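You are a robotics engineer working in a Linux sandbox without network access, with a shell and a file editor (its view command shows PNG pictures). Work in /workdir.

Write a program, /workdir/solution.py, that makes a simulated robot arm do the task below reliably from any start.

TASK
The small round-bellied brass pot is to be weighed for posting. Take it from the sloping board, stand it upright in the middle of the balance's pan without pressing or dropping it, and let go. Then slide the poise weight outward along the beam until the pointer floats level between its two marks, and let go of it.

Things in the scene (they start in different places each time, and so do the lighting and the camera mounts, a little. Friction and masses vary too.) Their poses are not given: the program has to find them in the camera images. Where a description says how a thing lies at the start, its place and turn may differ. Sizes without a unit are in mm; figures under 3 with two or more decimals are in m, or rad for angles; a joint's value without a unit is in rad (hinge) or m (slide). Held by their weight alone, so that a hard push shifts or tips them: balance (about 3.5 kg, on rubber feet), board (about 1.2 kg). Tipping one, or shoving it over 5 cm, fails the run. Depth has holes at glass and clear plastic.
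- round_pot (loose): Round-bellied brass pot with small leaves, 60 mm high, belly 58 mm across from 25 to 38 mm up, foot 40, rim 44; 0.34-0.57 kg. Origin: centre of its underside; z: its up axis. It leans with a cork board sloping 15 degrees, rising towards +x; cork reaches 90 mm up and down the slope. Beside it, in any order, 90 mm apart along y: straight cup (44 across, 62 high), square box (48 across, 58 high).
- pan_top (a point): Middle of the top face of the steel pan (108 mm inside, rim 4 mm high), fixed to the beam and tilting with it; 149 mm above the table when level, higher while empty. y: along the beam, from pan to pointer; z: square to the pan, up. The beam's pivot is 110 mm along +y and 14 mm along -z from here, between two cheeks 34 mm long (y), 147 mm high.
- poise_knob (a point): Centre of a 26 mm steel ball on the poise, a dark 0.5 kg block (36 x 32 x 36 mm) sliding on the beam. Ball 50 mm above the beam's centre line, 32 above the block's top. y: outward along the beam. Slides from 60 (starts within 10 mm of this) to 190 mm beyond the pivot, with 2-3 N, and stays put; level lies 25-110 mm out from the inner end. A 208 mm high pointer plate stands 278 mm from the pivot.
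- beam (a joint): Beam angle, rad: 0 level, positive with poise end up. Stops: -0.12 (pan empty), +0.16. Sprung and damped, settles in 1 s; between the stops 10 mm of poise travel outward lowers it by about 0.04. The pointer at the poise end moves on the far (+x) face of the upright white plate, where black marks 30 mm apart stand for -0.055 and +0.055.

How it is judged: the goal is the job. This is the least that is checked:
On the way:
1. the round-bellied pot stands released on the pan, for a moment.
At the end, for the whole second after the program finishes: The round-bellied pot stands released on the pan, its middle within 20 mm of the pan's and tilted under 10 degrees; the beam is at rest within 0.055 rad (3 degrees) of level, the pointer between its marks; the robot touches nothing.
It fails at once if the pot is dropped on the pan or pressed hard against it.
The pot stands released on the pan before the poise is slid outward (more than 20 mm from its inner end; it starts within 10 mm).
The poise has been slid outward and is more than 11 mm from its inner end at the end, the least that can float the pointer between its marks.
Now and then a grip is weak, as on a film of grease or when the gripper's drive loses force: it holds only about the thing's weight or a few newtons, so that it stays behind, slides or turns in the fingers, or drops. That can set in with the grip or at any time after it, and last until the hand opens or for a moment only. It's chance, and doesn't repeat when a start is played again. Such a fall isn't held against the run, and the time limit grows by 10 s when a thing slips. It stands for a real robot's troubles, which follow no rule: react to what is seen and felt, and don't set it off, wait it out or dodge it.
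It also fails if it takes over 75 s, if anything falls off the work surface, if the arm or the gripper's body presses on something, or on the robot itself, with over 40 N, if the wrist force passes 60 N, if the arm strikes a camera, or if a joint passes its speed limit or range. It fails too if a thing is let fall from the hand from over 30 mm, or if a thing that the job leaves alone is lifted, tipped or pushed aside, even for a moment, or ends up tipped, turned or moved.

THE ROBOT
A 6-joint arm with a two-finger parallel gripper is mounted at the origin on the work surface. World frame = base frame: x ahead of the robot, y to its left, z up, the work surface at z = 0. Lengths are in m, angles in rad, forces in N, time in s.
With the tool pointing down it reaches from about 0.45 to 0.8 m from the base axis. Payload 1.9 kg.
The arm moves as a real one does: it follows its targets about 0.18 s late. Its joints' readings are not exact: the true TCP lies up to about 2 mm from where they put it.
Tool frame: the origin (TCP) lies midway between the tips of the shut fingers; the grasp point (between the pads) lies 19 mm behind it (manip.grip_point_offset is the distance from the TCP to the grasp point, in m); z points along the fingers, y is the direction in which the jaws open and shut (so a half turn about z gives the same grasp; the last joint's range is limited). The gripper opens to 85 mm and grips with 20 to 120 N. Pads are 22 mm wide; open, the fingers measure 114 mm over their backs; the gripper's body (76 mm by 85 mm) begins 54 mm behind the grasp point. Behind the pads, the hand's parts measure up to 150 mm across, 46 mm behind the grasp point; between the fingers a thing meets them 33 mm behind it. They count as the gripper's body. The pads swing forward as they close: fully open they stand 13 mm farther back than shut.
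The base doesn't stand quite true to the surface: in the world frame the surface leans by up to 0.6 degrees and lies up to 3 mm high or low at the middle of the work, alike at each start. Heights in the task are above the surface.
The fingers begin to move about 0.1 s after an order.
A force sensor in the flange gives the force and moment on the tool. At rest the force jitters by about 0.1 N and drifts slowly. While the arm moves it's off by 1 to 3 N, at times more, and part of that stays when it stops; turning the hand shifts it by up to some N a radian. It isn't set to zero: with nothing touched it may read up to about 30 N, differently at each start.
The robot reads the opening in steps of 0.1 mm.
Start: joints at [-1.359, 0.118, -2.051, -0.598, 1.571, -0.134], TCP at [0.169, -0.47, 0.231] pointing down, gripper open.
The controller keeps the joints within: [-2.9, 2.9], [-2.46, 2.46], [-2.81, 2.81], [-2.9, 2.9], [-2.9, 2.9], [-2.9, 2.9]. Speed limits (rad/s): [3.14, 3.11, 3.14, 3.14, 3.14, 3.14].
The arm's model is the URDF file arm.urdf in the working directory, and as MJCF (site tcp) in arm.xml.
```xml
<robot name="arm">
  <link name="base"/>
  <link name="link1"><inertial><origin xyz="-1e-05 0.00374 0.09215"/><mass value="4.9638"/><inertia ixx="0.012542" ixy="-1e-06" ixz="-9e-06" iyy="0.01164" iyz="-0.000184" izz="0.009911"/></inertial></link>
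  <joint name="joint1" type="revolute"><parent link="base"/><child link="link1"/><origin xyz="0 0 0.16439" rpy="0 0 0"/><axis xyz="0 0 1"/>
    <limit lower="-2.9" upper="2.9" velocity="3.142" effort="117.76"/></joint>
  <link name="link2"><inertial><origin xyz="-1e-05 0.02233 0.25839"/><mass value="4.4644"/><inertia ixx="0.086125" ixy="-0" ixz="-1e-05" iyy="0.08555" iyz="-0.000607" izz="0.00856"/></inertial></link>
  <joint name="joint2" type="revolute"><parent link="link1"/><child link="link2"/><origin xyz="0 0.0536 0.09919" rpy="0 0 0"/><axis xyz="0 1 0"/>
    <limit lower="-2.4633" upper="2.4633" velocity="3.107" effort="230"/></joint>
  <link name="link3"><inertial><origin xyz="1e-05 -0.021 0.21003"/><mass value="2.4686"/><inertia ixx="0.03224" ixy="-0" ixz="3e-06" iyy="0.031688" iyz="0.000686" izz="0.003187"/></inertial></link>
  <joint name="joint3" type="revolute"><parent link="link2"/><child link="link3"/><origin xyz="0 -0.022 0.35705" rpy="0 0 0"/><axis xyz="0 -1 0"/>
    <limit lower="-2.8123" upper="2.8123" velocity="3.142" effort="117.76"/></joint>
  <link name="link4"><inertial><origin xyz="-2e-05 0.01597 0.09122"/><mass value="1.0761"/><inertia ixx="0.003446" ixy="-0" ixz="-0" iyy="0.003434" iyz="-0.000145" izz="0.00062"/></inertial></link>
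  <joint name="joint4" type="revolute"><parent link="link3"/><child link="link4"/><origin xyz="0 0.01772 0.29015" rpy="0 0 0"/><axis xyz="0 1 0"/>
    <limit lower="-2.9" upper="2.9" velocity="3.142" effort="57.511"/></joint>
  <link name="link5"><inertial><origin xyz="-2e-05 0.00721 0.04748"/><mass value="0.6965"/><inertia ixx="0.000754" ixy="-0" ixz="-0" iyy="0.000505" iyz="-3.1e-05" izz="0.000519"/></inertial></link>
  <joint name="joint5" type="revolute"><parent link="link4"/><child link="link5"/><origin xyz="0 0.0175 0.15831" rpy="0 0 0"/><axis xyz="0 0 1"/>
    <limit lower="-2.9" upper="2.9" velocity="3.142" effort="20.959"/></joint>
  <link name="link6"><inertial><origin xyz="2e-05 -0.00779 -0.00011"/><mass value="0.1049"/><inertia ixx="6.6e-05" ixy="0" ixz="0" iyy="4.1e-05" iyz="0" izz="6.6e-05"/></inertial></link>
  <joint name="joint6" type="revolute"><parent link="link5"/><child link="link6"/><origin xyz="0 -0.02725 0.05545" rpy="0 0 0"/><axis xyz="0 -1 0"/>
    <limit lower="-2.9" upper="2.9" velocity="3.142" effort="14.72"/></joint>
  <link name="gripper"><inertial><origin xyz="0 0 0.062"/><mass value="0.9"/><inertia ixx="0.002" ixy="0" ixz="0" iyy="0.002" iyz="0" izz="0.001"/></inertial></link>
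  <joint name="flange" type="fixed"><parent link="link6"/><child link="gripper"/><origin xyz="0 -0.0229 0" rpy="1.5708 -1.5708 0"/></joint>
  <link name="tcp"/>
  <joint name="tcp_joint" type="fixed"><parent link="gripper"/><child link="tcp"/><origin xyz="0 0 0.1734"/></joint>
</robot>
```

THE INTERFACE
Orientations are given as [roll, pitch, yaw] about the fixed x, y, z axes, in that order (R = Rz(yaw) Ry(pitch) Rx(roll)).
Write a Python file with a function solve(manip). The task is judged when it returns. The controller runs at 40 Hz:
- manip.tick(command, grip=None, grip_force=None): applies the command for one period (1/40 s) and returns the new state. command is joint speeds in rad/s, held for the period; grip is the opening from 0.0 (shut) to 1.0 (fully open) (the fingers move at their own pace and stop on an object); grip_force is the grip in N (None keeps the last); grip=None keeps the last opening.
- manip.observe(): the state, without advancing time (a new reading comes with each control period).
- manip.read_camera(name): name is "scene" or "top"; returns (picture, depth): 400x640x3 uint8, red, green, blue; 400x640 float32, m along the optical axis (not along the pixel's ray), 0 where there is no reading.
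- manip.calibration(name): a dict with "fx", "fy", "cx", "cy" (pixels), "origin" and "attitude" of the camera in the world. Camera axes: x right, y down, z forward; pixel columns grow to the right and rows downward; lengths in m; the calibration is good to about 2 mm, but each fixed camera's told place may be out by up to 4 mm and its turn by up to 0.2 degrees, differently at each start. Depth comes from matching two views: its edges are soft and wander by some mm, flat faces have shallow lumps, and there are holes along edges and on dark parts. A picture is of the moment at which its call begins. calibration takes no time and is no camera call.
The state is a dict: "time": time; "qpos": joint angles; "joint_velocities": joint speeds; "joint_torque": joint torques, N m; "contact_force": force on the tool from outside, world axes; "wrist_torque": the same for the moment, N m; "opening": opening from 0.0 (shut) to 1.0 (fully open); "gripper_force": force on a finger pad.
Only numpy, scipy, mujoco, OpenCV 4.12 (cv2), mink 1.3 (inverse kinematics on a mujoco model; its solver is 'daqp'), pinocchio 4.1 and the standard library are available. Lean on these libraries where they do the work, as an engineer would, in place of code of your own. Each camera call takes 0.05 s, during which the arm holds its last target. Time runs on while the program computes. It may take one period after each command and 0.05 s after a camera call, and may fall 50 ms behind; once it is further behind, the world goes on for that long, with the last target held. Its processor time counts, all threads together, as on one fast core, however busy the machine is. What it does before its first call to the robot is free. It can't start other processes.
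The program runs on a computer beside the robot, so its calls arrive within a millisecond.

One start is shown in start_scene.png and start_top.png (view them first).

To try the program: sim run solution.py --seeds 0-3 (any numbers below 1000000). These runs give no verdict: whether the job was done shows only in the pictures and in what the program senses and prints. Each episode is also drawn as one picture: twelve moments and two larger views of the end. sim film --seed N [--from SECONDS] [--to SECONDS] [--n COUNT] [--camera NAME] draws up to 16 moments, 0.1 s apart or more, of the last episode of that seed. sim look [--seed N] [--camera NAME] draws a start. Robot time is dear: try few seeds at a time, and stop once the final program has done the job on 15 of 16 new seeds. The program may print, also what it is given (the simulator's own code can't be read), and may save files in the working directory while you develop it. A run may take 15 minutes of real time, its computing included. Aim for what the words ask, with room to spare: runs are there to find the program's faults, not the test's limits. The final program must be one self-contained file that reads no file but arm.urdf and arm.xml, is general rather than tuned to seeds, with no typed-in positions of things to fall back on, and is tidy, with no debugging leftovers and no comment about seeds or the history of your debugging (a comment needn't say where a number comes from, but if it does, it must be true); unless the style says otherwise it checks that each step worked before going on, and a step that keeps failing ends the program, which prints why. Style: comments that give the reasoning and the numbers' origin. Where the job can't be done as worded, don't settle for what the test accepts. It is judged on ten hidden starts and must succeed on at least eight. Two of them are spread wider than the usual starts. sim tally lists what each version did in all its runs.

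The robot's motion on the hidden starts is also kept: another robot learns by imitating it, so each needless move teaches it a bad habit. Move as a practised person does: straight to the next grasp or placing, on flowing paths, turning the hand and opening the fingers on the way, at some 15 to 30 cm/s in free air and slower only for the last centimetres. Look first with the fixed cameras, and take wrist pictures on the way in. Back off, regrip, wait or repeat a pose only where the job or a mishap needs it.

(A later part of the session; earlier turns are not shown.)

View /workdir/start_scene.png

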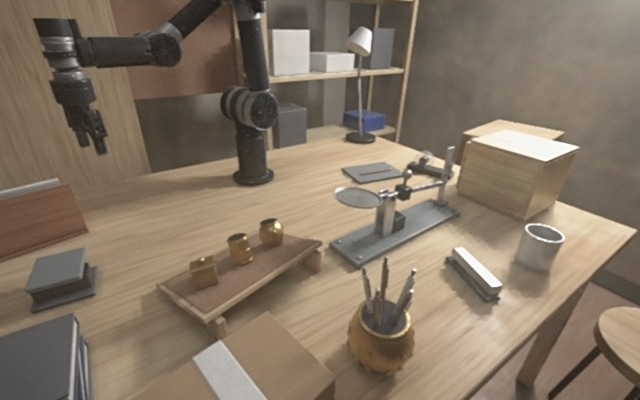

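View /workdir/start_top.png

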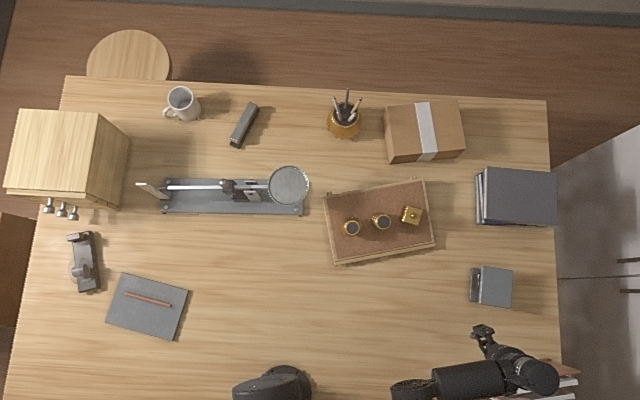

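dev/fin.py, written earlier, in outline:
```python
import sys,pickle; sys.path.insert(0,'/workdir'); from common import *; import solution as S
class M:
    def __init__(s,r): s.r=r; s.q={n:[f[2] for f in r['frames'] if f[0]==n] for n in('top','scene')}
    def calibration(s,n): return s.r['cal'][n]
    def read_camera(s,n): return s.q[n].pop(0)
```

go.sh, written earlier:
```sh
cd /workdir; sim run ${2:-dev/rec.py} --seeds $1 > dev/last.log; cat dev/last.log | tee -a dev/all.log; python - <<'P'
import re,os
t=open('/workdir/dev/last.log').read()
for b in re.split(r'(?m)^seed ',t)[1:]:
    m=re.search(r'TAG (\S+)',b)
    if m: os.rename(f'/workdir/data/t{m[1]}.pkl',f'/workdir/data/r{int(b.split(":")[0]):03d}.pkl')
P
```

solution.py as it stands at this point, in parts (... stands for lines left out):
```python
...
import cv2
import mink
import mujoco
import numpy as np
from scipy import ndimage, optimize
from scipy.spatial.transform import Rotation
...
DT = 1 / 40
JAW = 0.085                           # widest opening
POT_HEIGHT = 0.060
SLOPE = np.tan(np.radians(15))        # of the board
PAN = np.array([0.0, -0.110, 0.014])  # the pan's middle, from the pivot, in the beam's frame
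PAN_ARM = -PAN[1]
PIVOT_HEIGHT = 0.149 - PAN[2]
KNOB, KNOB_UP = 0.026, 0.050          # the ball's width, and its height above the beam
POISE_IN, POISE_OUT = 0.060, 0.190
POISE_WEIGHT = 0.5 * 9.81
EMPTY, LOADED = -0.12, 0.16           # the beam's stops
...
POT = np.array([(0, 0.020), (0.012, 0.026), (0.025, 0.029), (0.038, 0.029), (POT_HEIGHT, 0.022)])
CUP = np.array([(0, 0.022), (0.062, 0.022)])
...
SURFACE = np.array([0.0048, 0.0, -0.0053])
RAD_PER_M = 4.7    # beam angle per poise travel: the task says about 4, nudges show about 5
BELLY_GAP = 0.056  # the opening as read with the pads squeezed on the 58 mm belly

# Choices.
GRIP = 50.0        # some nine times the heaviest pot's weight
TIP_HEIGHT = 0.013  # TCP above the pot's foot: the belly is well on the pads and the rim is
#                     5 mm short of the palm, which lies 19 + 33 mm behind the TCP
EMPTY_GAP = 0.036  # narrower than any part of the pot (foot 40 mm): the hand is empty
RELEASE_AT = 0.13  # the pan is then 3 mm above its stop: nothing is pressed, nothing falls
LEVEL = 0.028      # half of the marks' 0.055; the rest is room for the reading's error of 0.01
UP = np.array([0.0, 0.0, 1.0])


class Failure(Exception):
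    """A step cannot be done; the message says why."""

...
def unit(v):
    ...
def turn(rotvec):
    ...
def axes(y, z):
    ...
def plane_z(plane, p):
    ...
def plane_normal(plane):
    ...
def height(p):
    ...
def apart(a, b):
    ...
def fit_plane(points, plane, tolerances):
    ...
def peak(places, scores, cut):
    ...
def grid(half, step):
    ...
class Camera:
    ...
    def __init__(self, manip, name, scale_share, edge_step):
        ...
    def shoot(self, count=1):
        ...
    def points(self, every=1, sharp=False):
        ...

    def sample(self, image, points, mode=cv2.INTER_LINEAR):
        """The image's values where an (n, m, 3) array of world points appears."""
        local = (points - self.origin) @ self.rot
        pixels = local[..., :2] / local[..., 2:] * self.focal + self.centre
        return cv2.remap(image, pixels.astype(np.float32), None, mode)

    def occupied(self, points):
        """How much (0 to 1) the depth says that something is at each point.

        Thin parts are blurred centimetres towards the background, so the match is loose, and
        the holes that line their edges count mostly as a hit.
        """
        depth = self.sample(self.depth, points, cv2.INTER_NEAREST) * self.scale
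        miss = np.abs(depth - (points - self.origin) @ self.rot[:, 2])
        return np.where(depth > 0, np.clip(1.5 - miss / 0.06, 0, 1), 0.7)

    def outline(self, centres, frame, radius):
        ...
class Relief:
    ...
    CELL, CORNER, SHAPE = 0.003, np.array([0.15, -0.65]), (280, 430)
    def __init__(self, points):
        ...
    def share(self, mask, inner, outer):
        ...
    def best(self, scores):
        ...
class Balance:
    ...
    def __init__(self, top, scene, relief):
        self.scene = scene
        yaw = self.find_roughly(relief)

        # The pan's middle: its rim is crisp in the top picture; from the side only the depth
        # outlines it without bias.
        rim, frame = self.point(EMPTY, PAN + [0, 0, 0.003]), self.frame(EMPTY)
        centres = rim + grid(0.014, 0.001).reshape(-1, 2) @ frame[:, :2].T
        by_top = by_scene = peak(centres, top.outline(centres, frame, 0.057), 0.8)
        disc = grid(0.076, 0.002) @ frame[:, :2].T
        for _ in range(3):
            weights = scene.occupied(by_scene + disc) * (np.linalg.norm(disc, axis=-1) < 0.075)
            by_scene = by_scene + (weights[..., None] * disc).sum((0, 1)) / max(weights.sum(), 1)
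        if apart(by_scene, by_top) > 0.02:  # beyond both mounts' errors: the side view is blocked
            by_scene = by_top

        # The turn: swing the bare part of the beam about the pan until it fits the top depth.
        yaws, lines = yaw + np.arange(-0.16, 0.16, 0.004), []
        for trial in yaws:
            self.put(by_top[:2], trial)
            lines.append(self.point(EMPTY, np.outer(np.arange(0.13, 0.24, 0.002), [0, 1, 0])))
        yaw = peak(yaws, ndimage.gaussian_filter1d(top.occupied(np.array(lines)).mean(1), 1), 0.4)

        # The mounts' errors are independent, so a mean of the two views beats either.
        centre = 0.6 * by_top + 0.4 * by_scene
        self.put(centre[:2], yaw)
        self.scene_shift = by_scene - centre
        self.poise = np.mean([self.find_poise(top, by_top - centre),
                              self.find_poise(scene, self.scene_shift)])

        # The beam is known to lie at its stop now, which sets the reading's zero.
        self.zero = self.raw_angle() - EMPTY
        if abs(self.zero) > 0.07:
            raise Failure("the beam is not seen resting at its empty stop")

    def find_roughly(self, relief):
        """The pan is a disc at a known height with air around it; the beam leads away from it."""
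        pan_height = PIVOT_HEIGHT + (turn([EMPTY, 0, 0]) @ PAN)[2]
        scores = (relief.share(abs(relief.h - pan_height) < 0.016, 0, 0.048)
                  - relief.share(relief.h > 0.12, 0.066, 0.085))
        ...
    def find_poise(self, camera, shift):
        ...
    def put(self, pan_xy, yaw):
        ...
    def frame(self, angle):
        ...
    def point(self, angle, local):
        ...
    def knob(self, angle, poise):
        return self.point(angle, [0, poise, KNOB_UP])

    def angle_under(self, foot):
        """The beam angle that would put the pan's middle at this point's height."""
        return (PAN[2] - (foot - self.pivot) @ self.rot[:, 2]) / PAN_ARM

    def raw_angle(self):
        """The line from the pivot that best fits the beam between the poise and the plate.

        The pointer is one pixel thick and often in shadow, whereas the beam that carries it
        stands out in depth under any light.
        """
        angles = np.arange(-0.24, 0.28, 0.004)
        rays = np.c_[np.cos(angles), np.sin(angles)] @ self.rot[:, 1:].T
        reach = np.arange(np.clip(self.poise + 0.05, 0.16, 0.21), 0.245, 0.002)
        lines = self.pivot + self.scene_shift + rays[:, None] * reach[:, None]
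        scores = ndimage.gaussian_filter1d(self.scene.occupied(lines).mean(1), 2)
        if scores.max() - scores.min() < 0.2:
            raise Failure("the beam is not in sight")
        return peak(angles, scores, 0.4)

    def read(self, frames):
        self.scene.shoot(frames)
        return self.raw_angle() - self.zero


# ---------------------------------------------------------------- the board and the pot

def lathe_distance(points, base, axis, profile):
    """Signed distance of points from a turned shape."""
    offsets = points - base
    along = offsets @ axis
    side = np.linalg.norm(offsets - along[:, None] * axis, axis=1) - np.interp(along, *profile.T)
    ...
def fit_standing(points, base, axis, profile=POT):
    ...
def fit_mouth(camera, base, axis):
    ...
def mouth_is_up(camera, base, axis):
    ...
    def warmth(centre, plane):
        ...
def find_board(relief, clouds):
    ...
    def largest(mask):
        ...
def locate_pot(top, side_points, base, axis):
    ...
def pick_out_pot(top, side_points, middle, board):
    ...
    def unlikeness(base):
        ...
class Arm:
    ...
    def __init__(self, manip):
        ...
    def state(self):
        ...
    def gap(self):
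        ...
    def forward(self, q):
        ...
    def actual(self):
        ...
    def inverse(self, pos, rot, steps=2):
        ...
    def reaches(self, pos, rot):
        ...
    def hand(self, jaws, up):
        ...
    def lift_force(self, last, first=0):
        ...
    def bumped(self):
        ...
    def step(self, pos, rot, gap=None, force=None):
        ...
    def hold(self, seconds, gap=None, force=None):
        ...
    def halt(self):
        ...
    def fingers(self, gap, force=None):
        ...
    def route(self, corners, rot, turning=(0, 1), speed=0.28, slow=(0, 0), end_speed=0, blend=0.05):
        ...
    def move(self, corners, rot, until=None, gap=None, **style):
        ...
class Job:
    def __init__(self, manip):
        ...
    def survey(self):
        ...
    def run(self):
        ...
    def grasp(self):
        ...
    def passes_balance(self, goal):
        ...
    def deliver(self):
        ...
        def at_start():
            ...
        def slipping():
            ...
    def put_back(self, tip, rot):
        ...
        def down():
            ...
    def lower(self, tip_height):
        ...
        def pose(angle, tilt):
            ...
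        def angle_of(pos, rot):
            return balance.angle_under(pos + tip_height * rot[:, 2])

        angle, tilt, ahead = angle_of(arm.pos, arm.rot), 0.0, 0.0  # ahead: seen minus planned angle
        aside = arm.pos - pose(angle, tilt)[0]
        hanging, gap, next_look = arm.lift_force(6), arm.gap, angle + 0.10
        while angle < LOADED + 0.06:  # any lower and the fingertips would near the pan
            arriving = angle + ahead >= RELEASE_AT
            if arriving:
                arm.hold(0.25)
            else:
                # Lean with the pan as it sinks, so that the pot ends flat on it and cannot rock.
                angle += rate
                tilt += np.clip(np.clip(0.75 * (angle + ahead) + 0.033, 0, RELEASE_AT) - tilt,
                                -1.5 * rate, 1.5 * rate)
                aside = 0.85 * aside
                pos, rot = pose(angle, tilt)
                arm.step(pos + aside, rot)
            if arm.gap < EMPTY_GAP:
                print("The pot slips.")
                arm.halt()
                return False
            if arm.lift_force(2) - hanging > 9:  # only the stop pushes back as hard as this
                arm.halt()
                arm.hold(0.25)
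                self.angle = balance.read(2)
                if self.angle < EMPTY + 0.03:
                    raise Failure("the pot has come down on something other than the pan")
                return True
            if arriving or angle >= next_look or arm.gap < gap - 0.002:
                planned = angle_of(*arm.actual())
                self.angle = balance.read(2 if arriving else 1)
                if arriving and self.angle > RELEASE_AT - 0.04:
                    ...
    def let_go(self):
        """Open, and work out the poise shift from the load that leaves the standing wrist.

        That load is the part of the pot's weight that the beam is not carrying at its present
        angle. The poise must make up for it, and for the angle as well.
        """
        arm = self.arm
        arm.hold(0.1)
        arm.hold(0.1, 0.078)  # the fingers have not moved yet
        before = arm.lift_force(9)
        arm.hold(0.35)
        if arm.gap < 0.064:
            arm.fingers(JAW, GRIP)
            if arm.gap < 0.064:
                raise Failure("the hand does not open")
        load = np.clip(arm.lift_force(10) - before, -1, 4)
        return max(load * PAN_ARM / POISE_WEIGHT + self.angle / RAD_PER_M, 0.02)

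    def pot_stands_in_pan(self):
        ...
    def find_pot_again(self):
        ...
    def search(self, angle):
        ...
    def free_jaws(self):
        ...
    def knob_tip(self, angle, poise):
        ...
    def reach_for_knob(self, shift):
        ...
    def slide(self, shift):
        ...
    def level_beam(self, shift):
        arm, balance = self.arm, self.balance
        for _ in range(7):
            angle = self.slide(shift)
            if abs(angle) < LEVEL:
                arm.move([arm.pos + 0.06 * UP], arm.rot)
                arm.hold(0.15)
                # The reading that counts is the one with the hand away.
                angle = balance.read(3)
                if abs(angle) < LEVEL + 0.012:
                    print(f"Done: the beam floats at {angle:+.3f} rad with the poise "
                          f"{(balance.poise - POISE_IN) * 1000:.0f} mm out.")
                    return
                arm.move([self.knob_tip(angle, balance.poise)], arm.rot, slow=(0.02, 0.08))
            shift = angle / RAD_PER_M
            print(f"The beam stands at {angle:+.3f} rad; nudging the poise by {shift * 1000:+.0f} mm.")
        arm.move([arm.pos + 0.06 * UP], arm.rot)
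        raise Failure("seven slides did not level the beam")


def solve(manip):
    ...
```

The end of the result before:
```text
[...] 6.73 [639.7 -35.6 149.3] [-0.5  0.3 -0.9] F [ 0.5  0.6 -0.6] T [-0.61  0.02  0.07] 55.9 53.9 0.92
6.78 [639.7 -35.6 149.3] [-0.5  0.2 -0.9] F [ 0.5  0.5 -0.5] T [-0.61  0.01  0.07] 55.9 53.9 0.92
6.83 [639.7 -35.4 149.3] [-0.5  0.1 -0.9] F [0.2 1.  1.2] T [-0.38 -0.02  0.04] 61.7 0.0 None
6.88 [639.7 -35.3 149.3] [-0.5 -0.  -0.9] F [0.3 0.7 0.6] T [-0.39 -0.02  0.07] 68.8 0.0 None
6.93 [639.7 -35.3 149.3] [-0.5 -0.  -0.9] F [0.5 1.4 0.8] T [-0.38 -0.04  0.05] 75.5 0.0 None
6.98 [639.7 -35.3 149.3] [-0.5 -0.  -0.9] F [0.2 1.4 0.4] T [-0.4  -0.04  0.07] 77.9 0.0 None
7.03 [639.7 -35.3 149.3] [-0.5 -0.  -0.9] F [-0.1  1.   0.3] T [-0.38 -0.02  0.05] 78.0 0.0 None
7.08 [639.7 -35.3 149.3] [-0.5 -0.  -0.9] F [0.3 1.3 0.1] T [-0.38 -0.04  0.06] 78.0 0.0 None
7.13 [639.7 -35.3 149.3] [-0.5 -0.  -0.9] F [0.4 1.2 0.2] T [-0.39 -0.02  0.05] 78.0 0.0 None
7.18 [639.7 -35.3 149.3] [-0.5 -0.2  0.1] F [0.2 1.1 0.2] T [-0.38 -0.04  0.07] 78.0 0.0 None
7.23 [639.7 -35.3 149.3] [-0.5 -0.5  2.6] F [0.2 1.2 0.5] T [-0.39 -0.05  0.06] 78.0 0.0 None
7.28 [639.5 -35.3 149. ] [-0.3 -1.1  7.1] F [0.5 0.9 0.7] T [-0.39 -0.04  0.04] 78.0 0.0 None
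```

```bash
cd /workdir/dev; cat > ptr2.py <<'E'
import os; os.chdir('/workdir')
from fin import *
T=[]
for k in map(int,sys.argv[1:]):
    r,m,top,scene,b=setup(k)
    c=b.point(0,[0,.27,0.01])+b.scene_shift; l=(c-scene.origin)@scene.rot; u,v=(l[:2]/l[2]*scene.focal+scene.centre).astype(int)
    tr=[s['time'] for s in r['log'] if s['grip'] and abs(s['grip']-.918)<.01][0]
    fr=[f for f in r['frames'] if f[0]=='scene' and f[1]['time']<tr][-2:]
    nx=[f for f in r['frames'] if f[0]=='scene' and f[1]['time']>tr][:1]
    ims=[scene.rgb];tx=[]
    for F in(fr,nx):
        m.q['scene']=[f[2] for f in F]; tx.append(b.read(len(F))); ims.append(scene.rgb)
    im=np.hstack([cv2.resize(x[v-20:v+20,u-14:u+10],None,fx=9,fy=9,interpolation=cv2.INTER_CUBIC) for x in ims]); im=np.clip(im*220/np.percentile(im,97),0,255)[...,::-1].astype(np.uint8).copy()
    cv2.putText(im,'%d rel %.3f next %.3f'%(k,*tx),(5,20),0,.7,(0,0,255),2);T.append(im);print(k,tx,b.zero)
while len(T)%3: T.append(T[0]*0)
cv2.imwrite('/workdir/pics/z.png',np.vstack([np.hstack(T[i:i+3]) for i in range(0,len(T),3)]))
E
python ptr2.py 30 31 32 33 34 35 36 37
```

View /workdir/pics/z.png

```text
Traceback (most recent call last):
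  File "/workdir/dev/ptr2.py", line 5, in <module>
    r,m,top,scene,b=setup(k)
                    ~~~~~^^^
  File "/workdir/dev/fin.py", line 8, in setup
    top,scene=S.Camera(m,"top",.8,.03),S.Camera(m,"scene",.35,.015);rel=S.HeightMap(top.points());b=S.Balance(top,scene,rel);return r,m,top,scene,b
                                                                        ^^^^^^^^^^^
AttributeError: module 'solution' has no attribute 'HeightMap'
```

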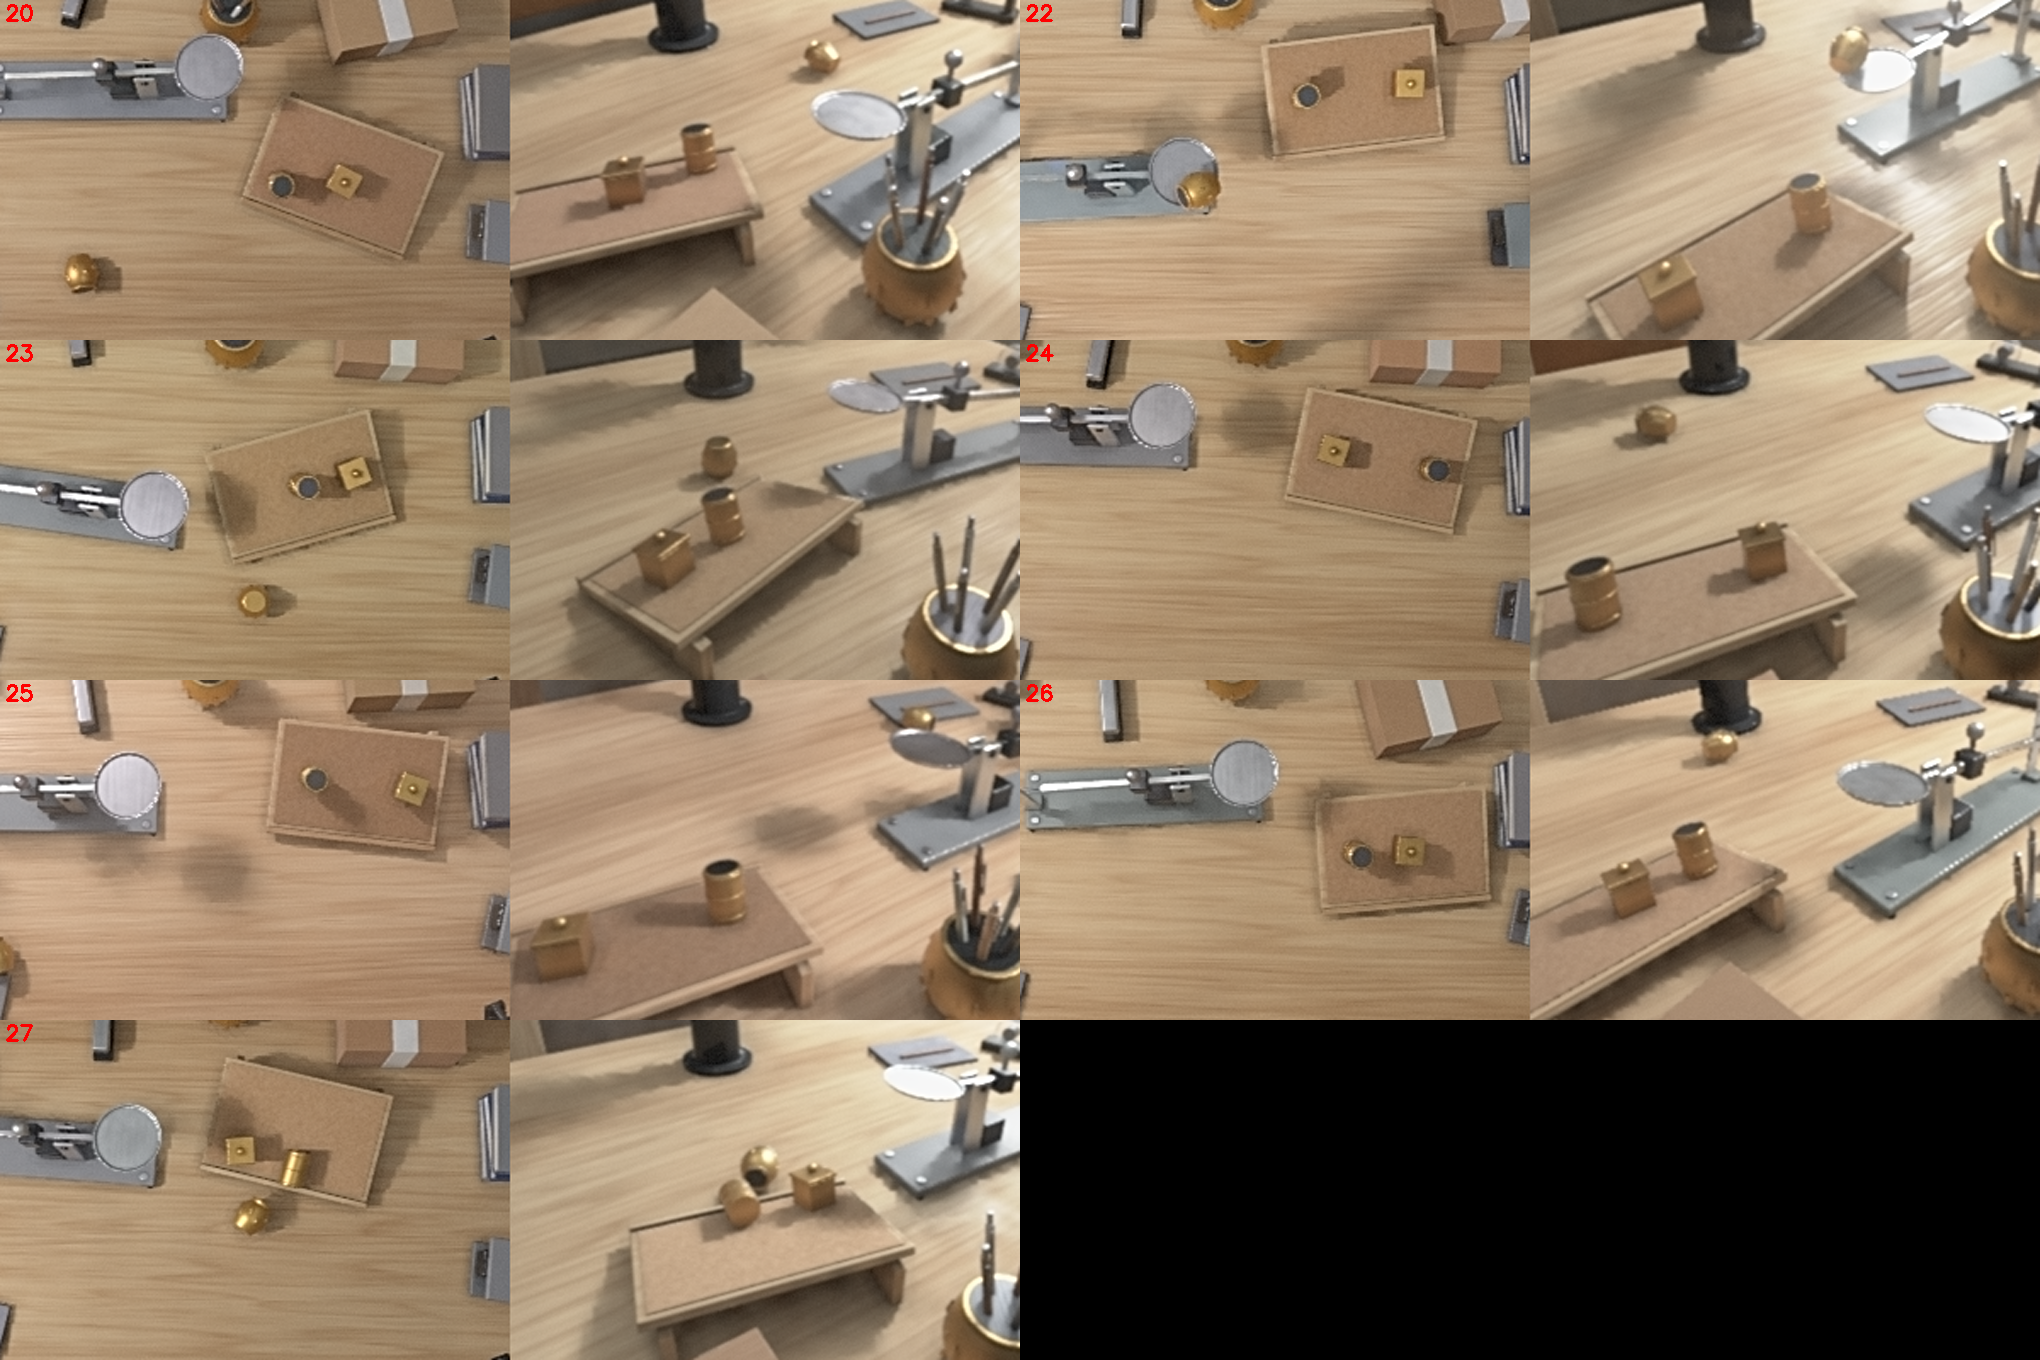

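```bash
cd /workdir/dev; sed -i 's/HeightMap/Relief/' fin.py; python ptr2.py 30 31 32 33 34 35 36 37
```

View /workdir/pics/z.png

```text
30 [np.float64(0.12384165446362835), np.float64(0.16153240465859087)] 0.0001470141114065654
31 [np.float64(0.1108700878714434), np.float64(0.170480537179097)] 0.006073886946978177
32 [np.float64(0.12159681696578961), np.float64(0.15421750791755143)] 0.010070092514380319
33 [np.float64(0.12350000176563425), np.float64(0.16652597163578453)] 0.008828588305621443
34 [np.float64(0.1220103690333637), np.float64(0.13827112409601533)] 0.005929496288593919
35 [np.float64(0.10751655616161877), np.float64(0.13538731370937573)] 0.025894408228178248
36 [np.float64(0.10912723183036414), np.float64(0.16440396762121426)] 0.007308608517716753
37 [np.float64(0.10579907706495566), np.float64(0.12236284007142521)] 0.006076099270969151
```

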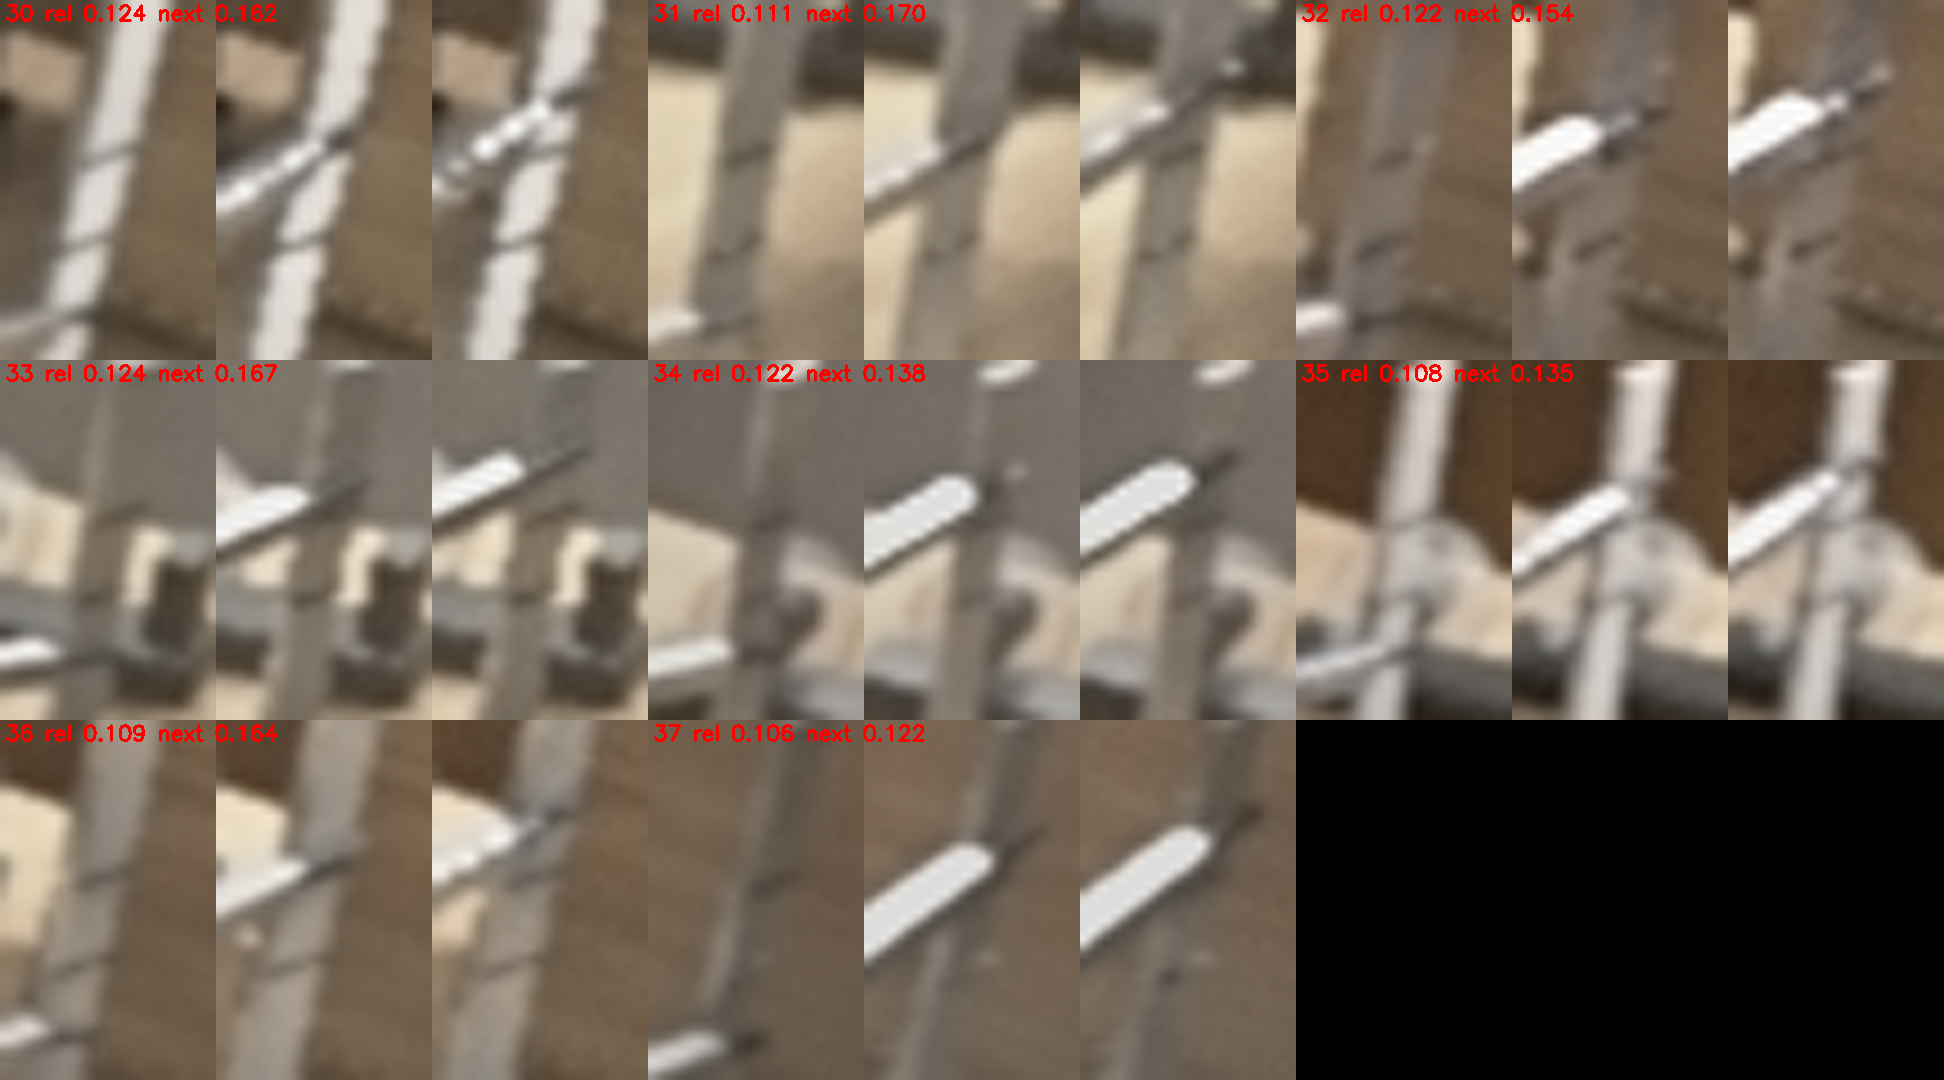

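```bash
cd /workdir/dev; cat > pol.py <<'E'
import os; os.chdir('/workdir')
from fin import *
def sets(k):
    r,m,top,scene,b=setup(k)
    tr=[s['time'] for s in r['log'] if s['grip'] and s['grip']>.9 and s['time']>5][0]
    sc=[f for f in r['frames'] if f[0]=='scene']
    nx=[f for f in sc if f[1]['time']>tr][:1]
    return m,scene,b,[[f[2] for f in F] for F in(sc[:2],nx,sc[-3:])]
if __name__=="__main__":
  T=[]
  for k in map(int,sys.argv[1:]):
    m,scene,b,SS=sets(k); ims=[]
    an=np.arange(.25,-.21,-.002); rays=np.c_[np.cos(an),np.sin(an)]@b.rot[:,1:].T
    L=b.pivot+b.scene_shift+rays[:,None]*np.arange(.12,.31,.0015)[:,None]
    for F in SS:
        m.q['scene']=list(F); scene.shoot(len(F)); a=scene.sample(scene.rgb,L); ims+=[np.clip(a*220/np.percentile(a,97),0,255)[...,::-1]]
        if F is not SS[2]: ims+=[np.dstack([scene.occupied(L)*255]*3)]
    im=np.hstack(ims).astype(np.uint8).copy()
    for t in(-.12,0,.16): im[int((.25-t)/.002),::6]=(0,0,255)
    cv2.putText(im,str(k),(5,20),0,.7,(0,0,255),2);T.append(im)
  while len(T)%3: T.append(T[0]*0)
  cv2.imwrite('/workdir/pics/z.png',np.vstack([np.hstack(T[i:i+3]) for i in range(0,len(T),3)]))
E
python pol.py 30 31 32 33 34 35 36 37 0 1 2 3 5 6 8
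```

View /workdir/pics/z.png

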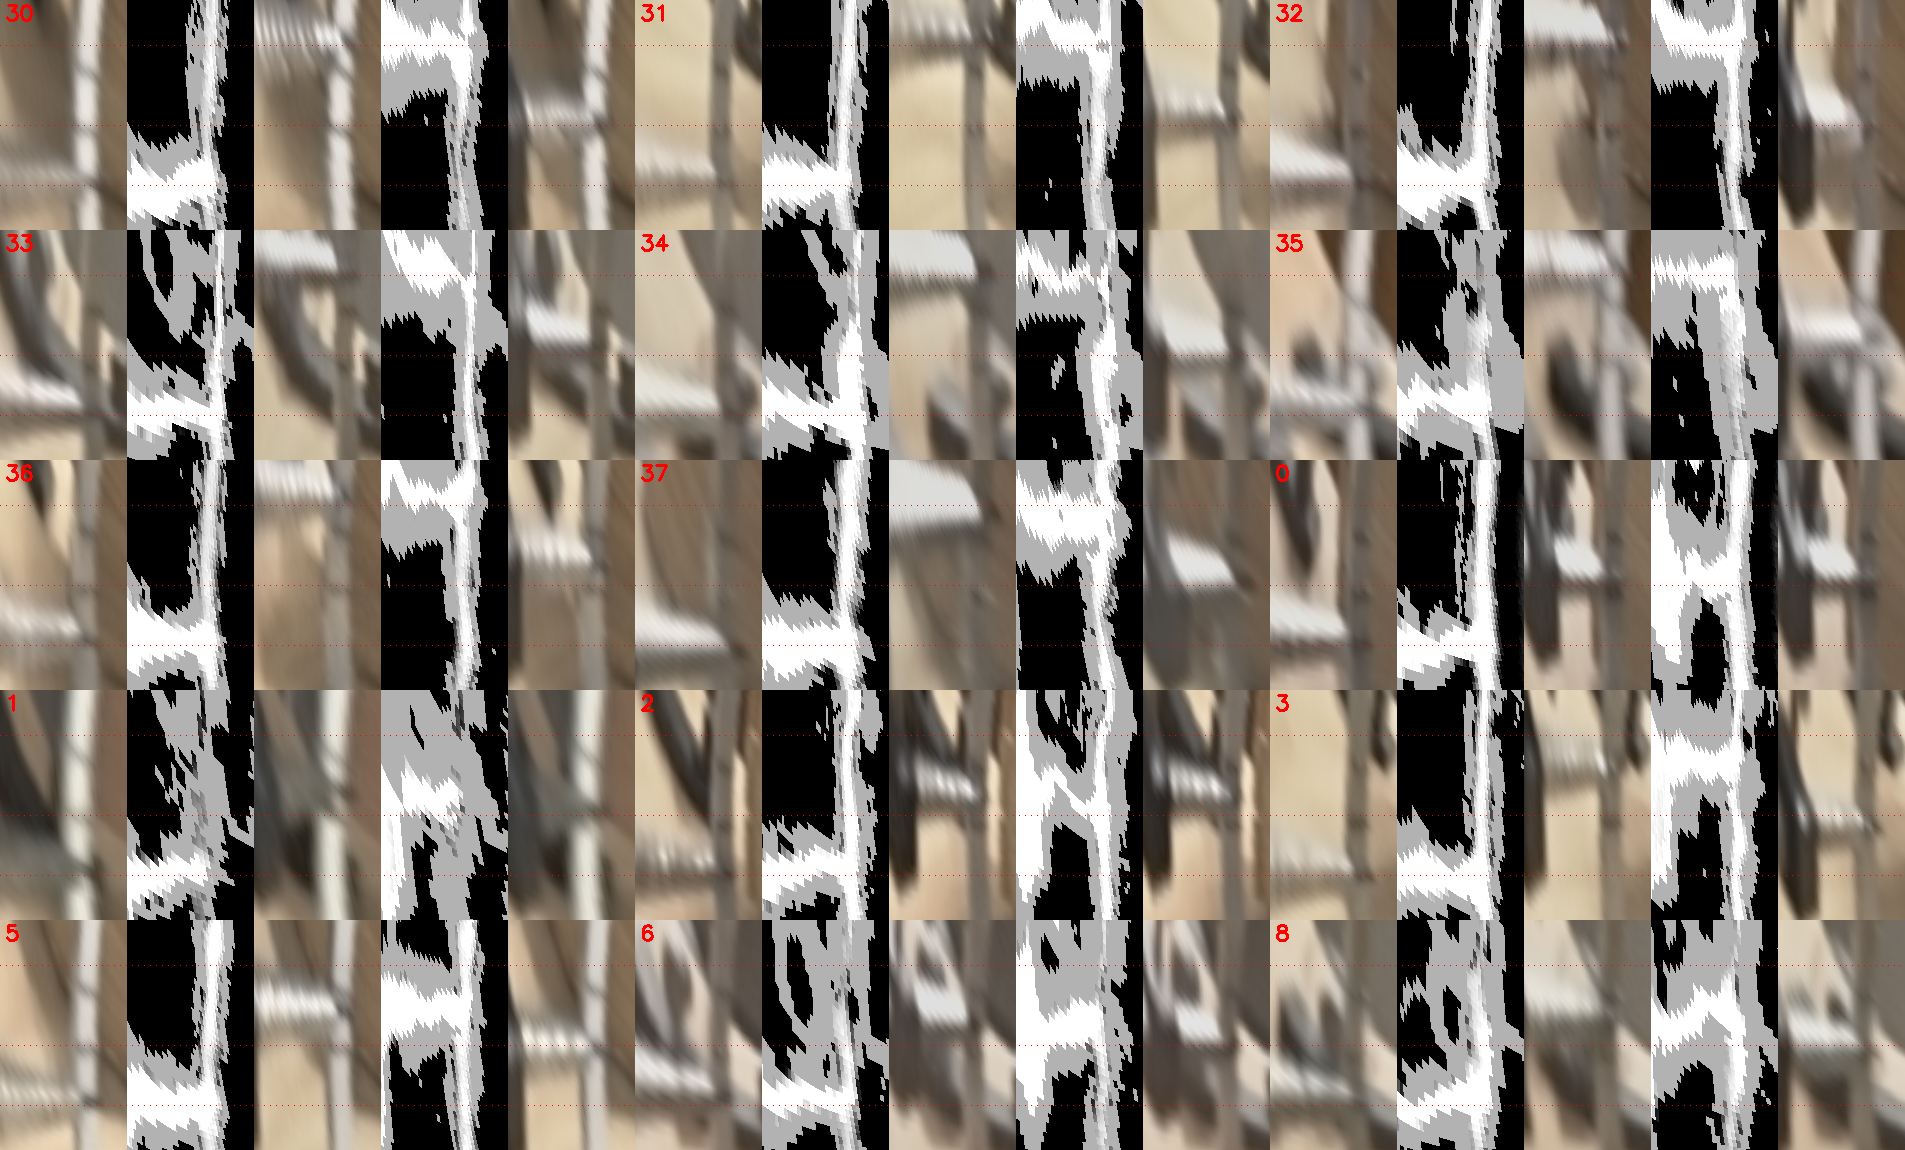

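```bash
cd /workdir/dev; cat > est.py <<'E'
from pol import *
from scipy import ndimage
np.set_printoptions(suppress=True,linewidth=200)
AN=np.arange(-.24,.28,.002)
def lines(b,poise,off=(0,0)):
    r=np.arange(np.clip(poise+.05,.16,.21),.245,.002)
    return np.array([b.point(a,np.c_[0*r+off[0],r,0*r+off[1]]) for a in AN])+b.scene_shift
def depth(b,sc,poise,hole):
    o=sc.occupied(lines(b,poise)); o=np.where(o==.7,hole,o)
    return S.peak(AN,ndimage.gaussian_filter1d(o.mean(1),4),.4)
def edge(b,sc,poise,near):
    g=np.log(sc.sample(sc.rgb,lines(b,poise,(.005,.005))).mean(-1)+5)
    d=ndimage.gaussian_filter1d(g,3,axis=0,order=1); s=np.median(d,1); k=abs(AN-near)<.06
    return S.peak(AN[k],s[k],.6),s[k].max()*100
def rim(b,sc,near,tmpl=None):
    a=np.linspace(0,2*np.pi,64,endpoint=False); v=(sc.origin-b.pivot)@b.rot; a=a[np.cos(a-np.arctan2(v[1],v[0]))>.3]
    an=near+np.arange(-.06,.0601,.002); dz=np.arange(-.004,.0041,.001) if tmpl is None or 1 else 0
    P=np.array([b.point(t,(S.PAN+np.c_[.057*np.cos(a),.057*np.sin(a),0*a])[:,None]+np.outer(dz,[0,0,1])).reshape(-1,3) for t in an])+b.scene_shift
    g=np.log(sc.sample(sc.rgb,P).mean(-1)+5).reshape(len(an),len(a),-1); g=np.diff(g,axis=2).reshape(len(an),-1); g=g/np.linalg.norm(g,axis=1,keepdims=True)
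    if tmpl is None: return g[len(an)//2]
    s=g@tmpl; return S.peak(an,s,.7),s.max()
for k in map(int,sys.argv[1:]):
    m,scene,b,SS=sets(k); out=[]
    for i,F in enumerate(SS):
        m.q['scene']=list(F); scene.shoot(len(F)); p=.065 if (i==0 or(i==1 and k>=30)) else (.13 if k>=30 else .15)
        d7,d3=depth(b,scene,p,.7),depth(b,scene,p,.25)
        if i==0: z7,z3=d7+.12,d3+.12; e,c0=edge(b,scene,p,d3); ze=e+.12; T=rim(b,scene,-.12); print(k,'zero',np.round([z7,z3,ze],3),round(c0,1),end=' | '); continue
        e,c=edge(b,scene,p,d3-z3+ze); r,rc=rim(b,scene,d3-z3,T)
        print(np.round([d7-z7,d3-z3,e-ze,r],3),round(c,1),round(rc,2),end=' | ')
    print()
E
python est.py 30 31 32 33 34 35 36 37 0 1 2 3 4 5 6 7 8 9
```

```text
30 zero [ 0.    -0.007  0.   ] 1.3 | [0.162 0.17  0.164 0.162] 2.0 0.23 | [ 0.011  0.019  0.004 -0.007] 2.4 0.68 | 
31 zero [0.006 0.008 0.012] 2.7 | [0.17  0.174 0.165 0.227] 3.2 0.19 | [0.009 0.004 0.007 0.005] 3.8 0.52 | 
32 zero [0.01  0.007 0.006] 4.1 | [0.154 0.163 0.16  0.133] 5.1 0.42 | [-0.014 -0.012 -0.012 -0.021] 2.8 0.55 | 
33 zero [0.009 0.006 0.005] 4.8 | [0.167 0.167 0.162 0.129] 5.3 0.72 | [ 0.014  0.011  0.011 -0.005] 5.2 0.76 | 
34 zero [ 0.006  0.005 -0.004] 3.4 | [0.138 0.15  0.154 0.118] 4.7 0.39 | [-0.008 -0.004 -0.005 -0.017] 4.0 0.51 | 
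35 zero [0.026 0.029 0.005] 2.4 | [0.136 0.133 0.156 0.141] 3.0 0.79 | [0.004 0.009 0.015 0.008] 3.8 0.85 | 
36 zero [0.007 0.011 0.014] 2.6 | [0.164 0.167 0.164 0.142] 2.9 0.84 | [0.031 0.026 0.027 0.014] 3.2 0.87 | 
37 zero [ 0.006 -0.001 -0.011] 4.4 | [0.123 0.135 0.146 0.145] 5.1 0.56 | [0.001 0.014 0.013 0.018] 4.9 0.72 | 
0 zero [ 0.002 -0.001  0.003] 5.1 | [ 0.024  0.015  0.003 -0.02 ] 5.9 0.57 | [ 0.012  0.015  0.004 -0.017] 6.0 0.58 | 
1 zero [0.004 0.009 0.046] 0.6 | [0.029 0.017 0.024 0.027] 2.8 0.48 | [-0.003  0.002 -0.018 -0.009] 2.8 0.7 | 
2 zero [0.018 0.019 0.005] 3.1 | [ 0.007 -0.002  0.024  0.007] 5.0 0.93 | [0.009 0.008 0.024 0.009] 4.4 0.93 | 
3 zero [-0.007 -0.006  0.003] 2.6 | [0.116 0.107 0.092 0.069] 2.4 0.8 | [-0.012 -0.014 -0.026 -0.038] 3.0 0.82 | 
4 zero [0.02  0.017 0.009] 3.7 | [0.048 0.053 0.069 0.042] 3.6 0.83 | [-0.018 -0.016 -0.001 -0.02 ] 3.4 0.84 | 
5 zero [-0.     0.001  0.001] 1.6 | [0.069 0.075 0.059 0.035] 3.1 0.43 | [-0.003 -0.006 -0.014 -0.021] 2.4 0.86 | 
6 zero [0.014 0.014 0.015] 4.3 | [0.032 0.031 0.02  0.008] 5.4 0.65 | [-0.002 -0.006 -0.018 -0.029] 5.6 0.64 | 
7 zero [-0.004 -0.007 -0.001] 4.8 | [0.077 0.079 0.066 0.045] 5.3 0.65 | [0.016 0.024 0.018 0.003] 4.2 0.68 | 
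8 zero [0.011 0.012 0.004] 3.5 | [0.068 0.068 0.047 0.018] 3.5 0.36 | [-0.009 -0.01  -0.018 -0.039] 3.9 0.46 | 
9 zero [0.01  0.007 0.004] 2.2 | [ 0.004  0.021  0.016 -0.005] 3.1 0.78 | [-0.028 -0.019 -0.011 -0.03 ] 3.3 0.79 |
```

```bash
cd /workdir; python - <<'E'
s=open('solution.py').read()
def rep(a,b):
    global s
    assert s.count(a)==1,a
    s=s.replace(a,b)
rep('''    def occupied(self, points):''','''    def occupied(self, points, hole=0.7):''')
rep('''the holes that line their edges count mostly as a hit.''','''the holes that line their edges count as part of a hit.''')
rep('''0, 1), 0.7)''','''0, 1), hole)''')
rep('''        # The beam is known to lie at its stop now, which sets the reading's zero.
        self.zero = self.raw_angle() - EMPTY
        if abs(self.zero) > 0.07:
            raise Failure("the beam is not seen resting at its empty stop")
''','''        # The beam is known to lie at its stop now, which sets the zero of both its readings.
        self.depth_zero = self.angle_in_depth() - EMPTY
        self.colour_zero = self.angle_in_colour(EMPTY) - EMPTY
        if abs(self.depth_zero) > 0.07:
            raise Failure("the beam is not seen resting at its empty stop")
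''')
a=s.index("    def raw_angle"); b=s.index("# ---------------------------------------------------------------- the board and")
s=s[:a]+'''    def lines(self, angles, offset):
        """For each angle, points along the beam between the poise and the plate."""
        reach = np.arange(np.clip(self.poise + 0.05, 0.16, 0.21), 0.245, 0.002)
        local = np.outer(reach, [0, 1, 0]) + offset
        turned = local @ turn(np.outer(angles, [1, 0, 0])).transpose(0, 2, 1)
        return self.pivot + self.scene_shift + turned @ self.rot.T

    def angle_in_depth(self):
        """Works under any light, but the depth's wandering edges put it out by some 0.02."""
        angles = np.arange(-0.24, 0.28, 0.004)
        scores = self.scene.occupied(self.lines(angles, 0), hole=0.25).mean(1)
        scores = ndimage.gaussian_filter1d(scores, 2)
        if scores.max() - scores.min() < 0.2:
            raise Failure("the beam is not in sight")
        return peak(angles, scores, 0.4)

    def angle_in_colour(self, near):
        """From the edge between the beam's bright top and its shaded side; NaN if it is too faint.

        Good to about 0.005, and whatever lies behind the beam plays no part in it.
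        """
        angles = near + np.arange(-0.06, 0.0601, 0.002)
        grey = self.scene.sample(self.scene.rgb, self.lines(angles, [0.005, 0, 0.005])).mean(-1)
        scores = np.median(ndimage.gaussian_filter1d(np.log(grey + 5), 3, axis=0, order=1), axis=1)
        angle = peak(angles, scores, 0.6)
        return angle if scores.max() > 0.012 and abs(angle - near) < 0.04 else np.nan

    def read(self, frames):
        """The beam's angle now. The pointer is a pixel thick, so the beam that carries it is read."""
        self.scene.shoot(frames)
        rough = self.angle_in_depth() - self.depth_zero
        if np.isnan(self.colour_zero):
            return rough
        fine = self.angle_in_colour(rough + self.colour_zero) - self.colour_zero
        return rough if np.isnan(fine) else fine


'''+s[b:]
rep('''LEVEL = 0.028      # half of the marks' 0.055; the rest is room for the reading's error of 0.01''',
'''LEAN = 0.09        # the pot's lean at that moment: 2 degrees less than the pan's, see let_go
LEVEL = 0.027      # half of the marks' 0.055; the rest is room for the reading's error''')
rep('''                # Lean with the pan as it sinks, so that the pot ends flat on it and cannot rock.
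                angle += rate
                tilt += np.clip(np.clip(0.75 * (angle + ahead) + 0.033, 0, RELEASE_AT) - tilt,
                                -1.5 * rate, 1.5 * rate)
''','''                # Lean with the pan once it is past level, so that the pot hardly rocks when let go.
                angle += rate
                tilt += np.clip(np.interp(angle + ahead, [-0.02, RELEASE_AT], [0, LEAN]) - tilt, -rate, rate)
''')
rep("self.angle > RELEASE_AT - 0.04","self.angle > LEAN + 0.015")
rep('''angle. The poise must make up for it, and for the angle as well.
''','''angle. The poise must make up for it, and for the angle as well. Leaning a little less
        than the pan, the held pot is sure to bear on the inner edge of its foot; let go, the
        3.5 N or so that the pan was carrying move out by the foot's radius and count too.
''')
rep('''        return max(load * PAN_ARM / POISE_WEIGHT + self.angle / RAD_PER_M, 0.02)''',
'''        moment = load * PAN_ARM + 3.5 * POT[0, 1]
        return max(moment / POISE_WEIGHT + self.angle / RAD_PER_M, 0.02)''')
rep("LEVEL + 0.012","LEVEL + 0.008")
open('solution.py','w').write(s)
E
bash dev/go.sh 40-47 | grep -v -e TAG -e printed -e drawn
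```

```text
seed 40: ran (16.53 s, 0.26 s of it while the program computed)
  peaks (forces smoothed over 0.04 s; joint_speed as a share of its limit): {'wrist_N': 10.91, 'joint_speed': 0.47}
      . let_go [] -> 0.061 t=7.5 ang 0.132
      . slide [0.061] -> 0.0717 t=12.0 ang 0.132
    The beam stands at +0.072 rad; nudging the poise by +15 mm.
      . slide [0.0152] -> -0.0051 t=14.0 ang 0.132
    Done: the beam floats at -0.005 rad with the poise 79 mm out.
seed 41: ran (16.54 s, 0.24 s of it while the program computed)
  peaks (forces smoothed over 0.04 s; joint_speed as a share of its limit): {'wrist_N': 9.68, 'joint_speed': 0.43}
      . let_go [] -> 0.0732 t=7.4 ang 0.129
      . slide [0.0732] -> 0.0536 t=12.0 ang 0.129
    The beam stands at +0.054 rad; nudging the poise by +11 mm.
      . slide [0.0114] -> -0.0095 t=14.0 ang 0.129
    Done: the beam floats at -0.009 rad with the poise 89 mm out.
seed 42: ran (13.92 s, 0.1 s of it while the program computed)
  peaks (forces smoothed over 0.04 s; joint_speed as a share of its limit): {'wrist_N': 9.42, 'joint_speed': 0.49}
      . let_go [] -> 0.0428 t=7.1 ang 0.12
      . slide [0.0428] -> 0.0267 t=11.4 ang 0.12
    Done: the beam floats at +0.027 rad with the poise 46 mm out.
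seed 43: ran (15.92 s, 0.07 s of it while the program computed)
  peaks (forces smoothed over 0.04 s; joint_speed as a share of its limit): {'wrist_N': 12.59, 'joint_speed': 0.45}
      . let_go [] -> 0.0409 t=7.1 ang 0.133
      . slide [0.0409] -> 0.0619 t=11.4 ang 0.133
    The beam stands at +0.062 rad; nudging the poise by +13 mm.
      . slide [0.0132] -> -0.0075 t=13.4 ang 0.133
    Done: the beam floats at -0.007 rad with the poise 60 mm out.
seed 44: ran (15.91 s, 0.08 s of it while the program computed)
  peaks (forces smoothed over 0.04 s; joint_speed as a share of its limit): {'wrist_N': 10.58, 'joint_speed': 0.58}
      . let_go [] -> 0.0482 t=7.0 ang 0.14
      . slide [0.0482] -> 0.0635 t=11.4 ang 0.14
    The beam stands at +0.064 rad; nudging the poise by +14 mm.
      . slide [0.0135] -> -0.0062 t=13.4 ang 0.14
    Done: the beam floats at -0.005 rad with the poise 67 mm out.
seed 45: ran (18.32 s, 0.12 s of it while the program computed)
  peaks (forces smoothed over 0.04 s; joint_speed as a share of its limit): {'wrist_N': 11.48, 'joint_speed': 0.45}
      . let_go [] -> 0.0484 t=7.3 ang 0.133
      . slide [0.0484] -> 0.1181 t=11.7 ang 0.133
    The beam stands at +0.118 rad; nudging the poise by +25 mm.
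      . slide [0.0251] -> -0.0412 t=13.8 ang 0.133
    The beam stands at -0.041 rad; nudging the poise by -9 mm.
      . slide [-0.0088] -> 0.0074 t=15.8 ang 0.133
    Done: the beam floats at +0.008 rad with the poise 66 mm out.
seed 46: ran (16.23 s, 0.11 s of it while the program computed)
  peaks (forces smoothed over 0.04 s; joint_speed as a share of its limit): {'wrist_N': 9.99, 'joint_speed': 0.45}
      . let_go [] -> 0.0334 t=7.6 ang 0.126
      . slide [0.0334] -> 0.033 t=11.8 ang 0.126
    The beam stands at +0.033 rad; nudging the poise by +7 mm.
      . slide [0.007] -> 0.0014 t=13.7 ang 0.126
    Done: the beam floats at +0.002 rad with the poise 49 mm out.
seed 47: ran (16.48 s, 0.08 s of it while the program computed)
  peaks (forces smoothed over 0.04 s; joint_speed as a share of its limit): {'wrist_N': 9.05, 'joint_speed': 0.47}
      . let_go [] -> 0.062 t=7.6 ang 0.132
      . slide [0.062] -> 0.0364 t=12.1 ang 0.132
    The beam stands at +0.036 rad; nudging the poise by +8 mm.
      . slide [0.0078] -> -0.0014 t=14.0 ang 0.132
    Done: the beam floats at -0.000 rad with the poise 71 mm out.
8 run
```

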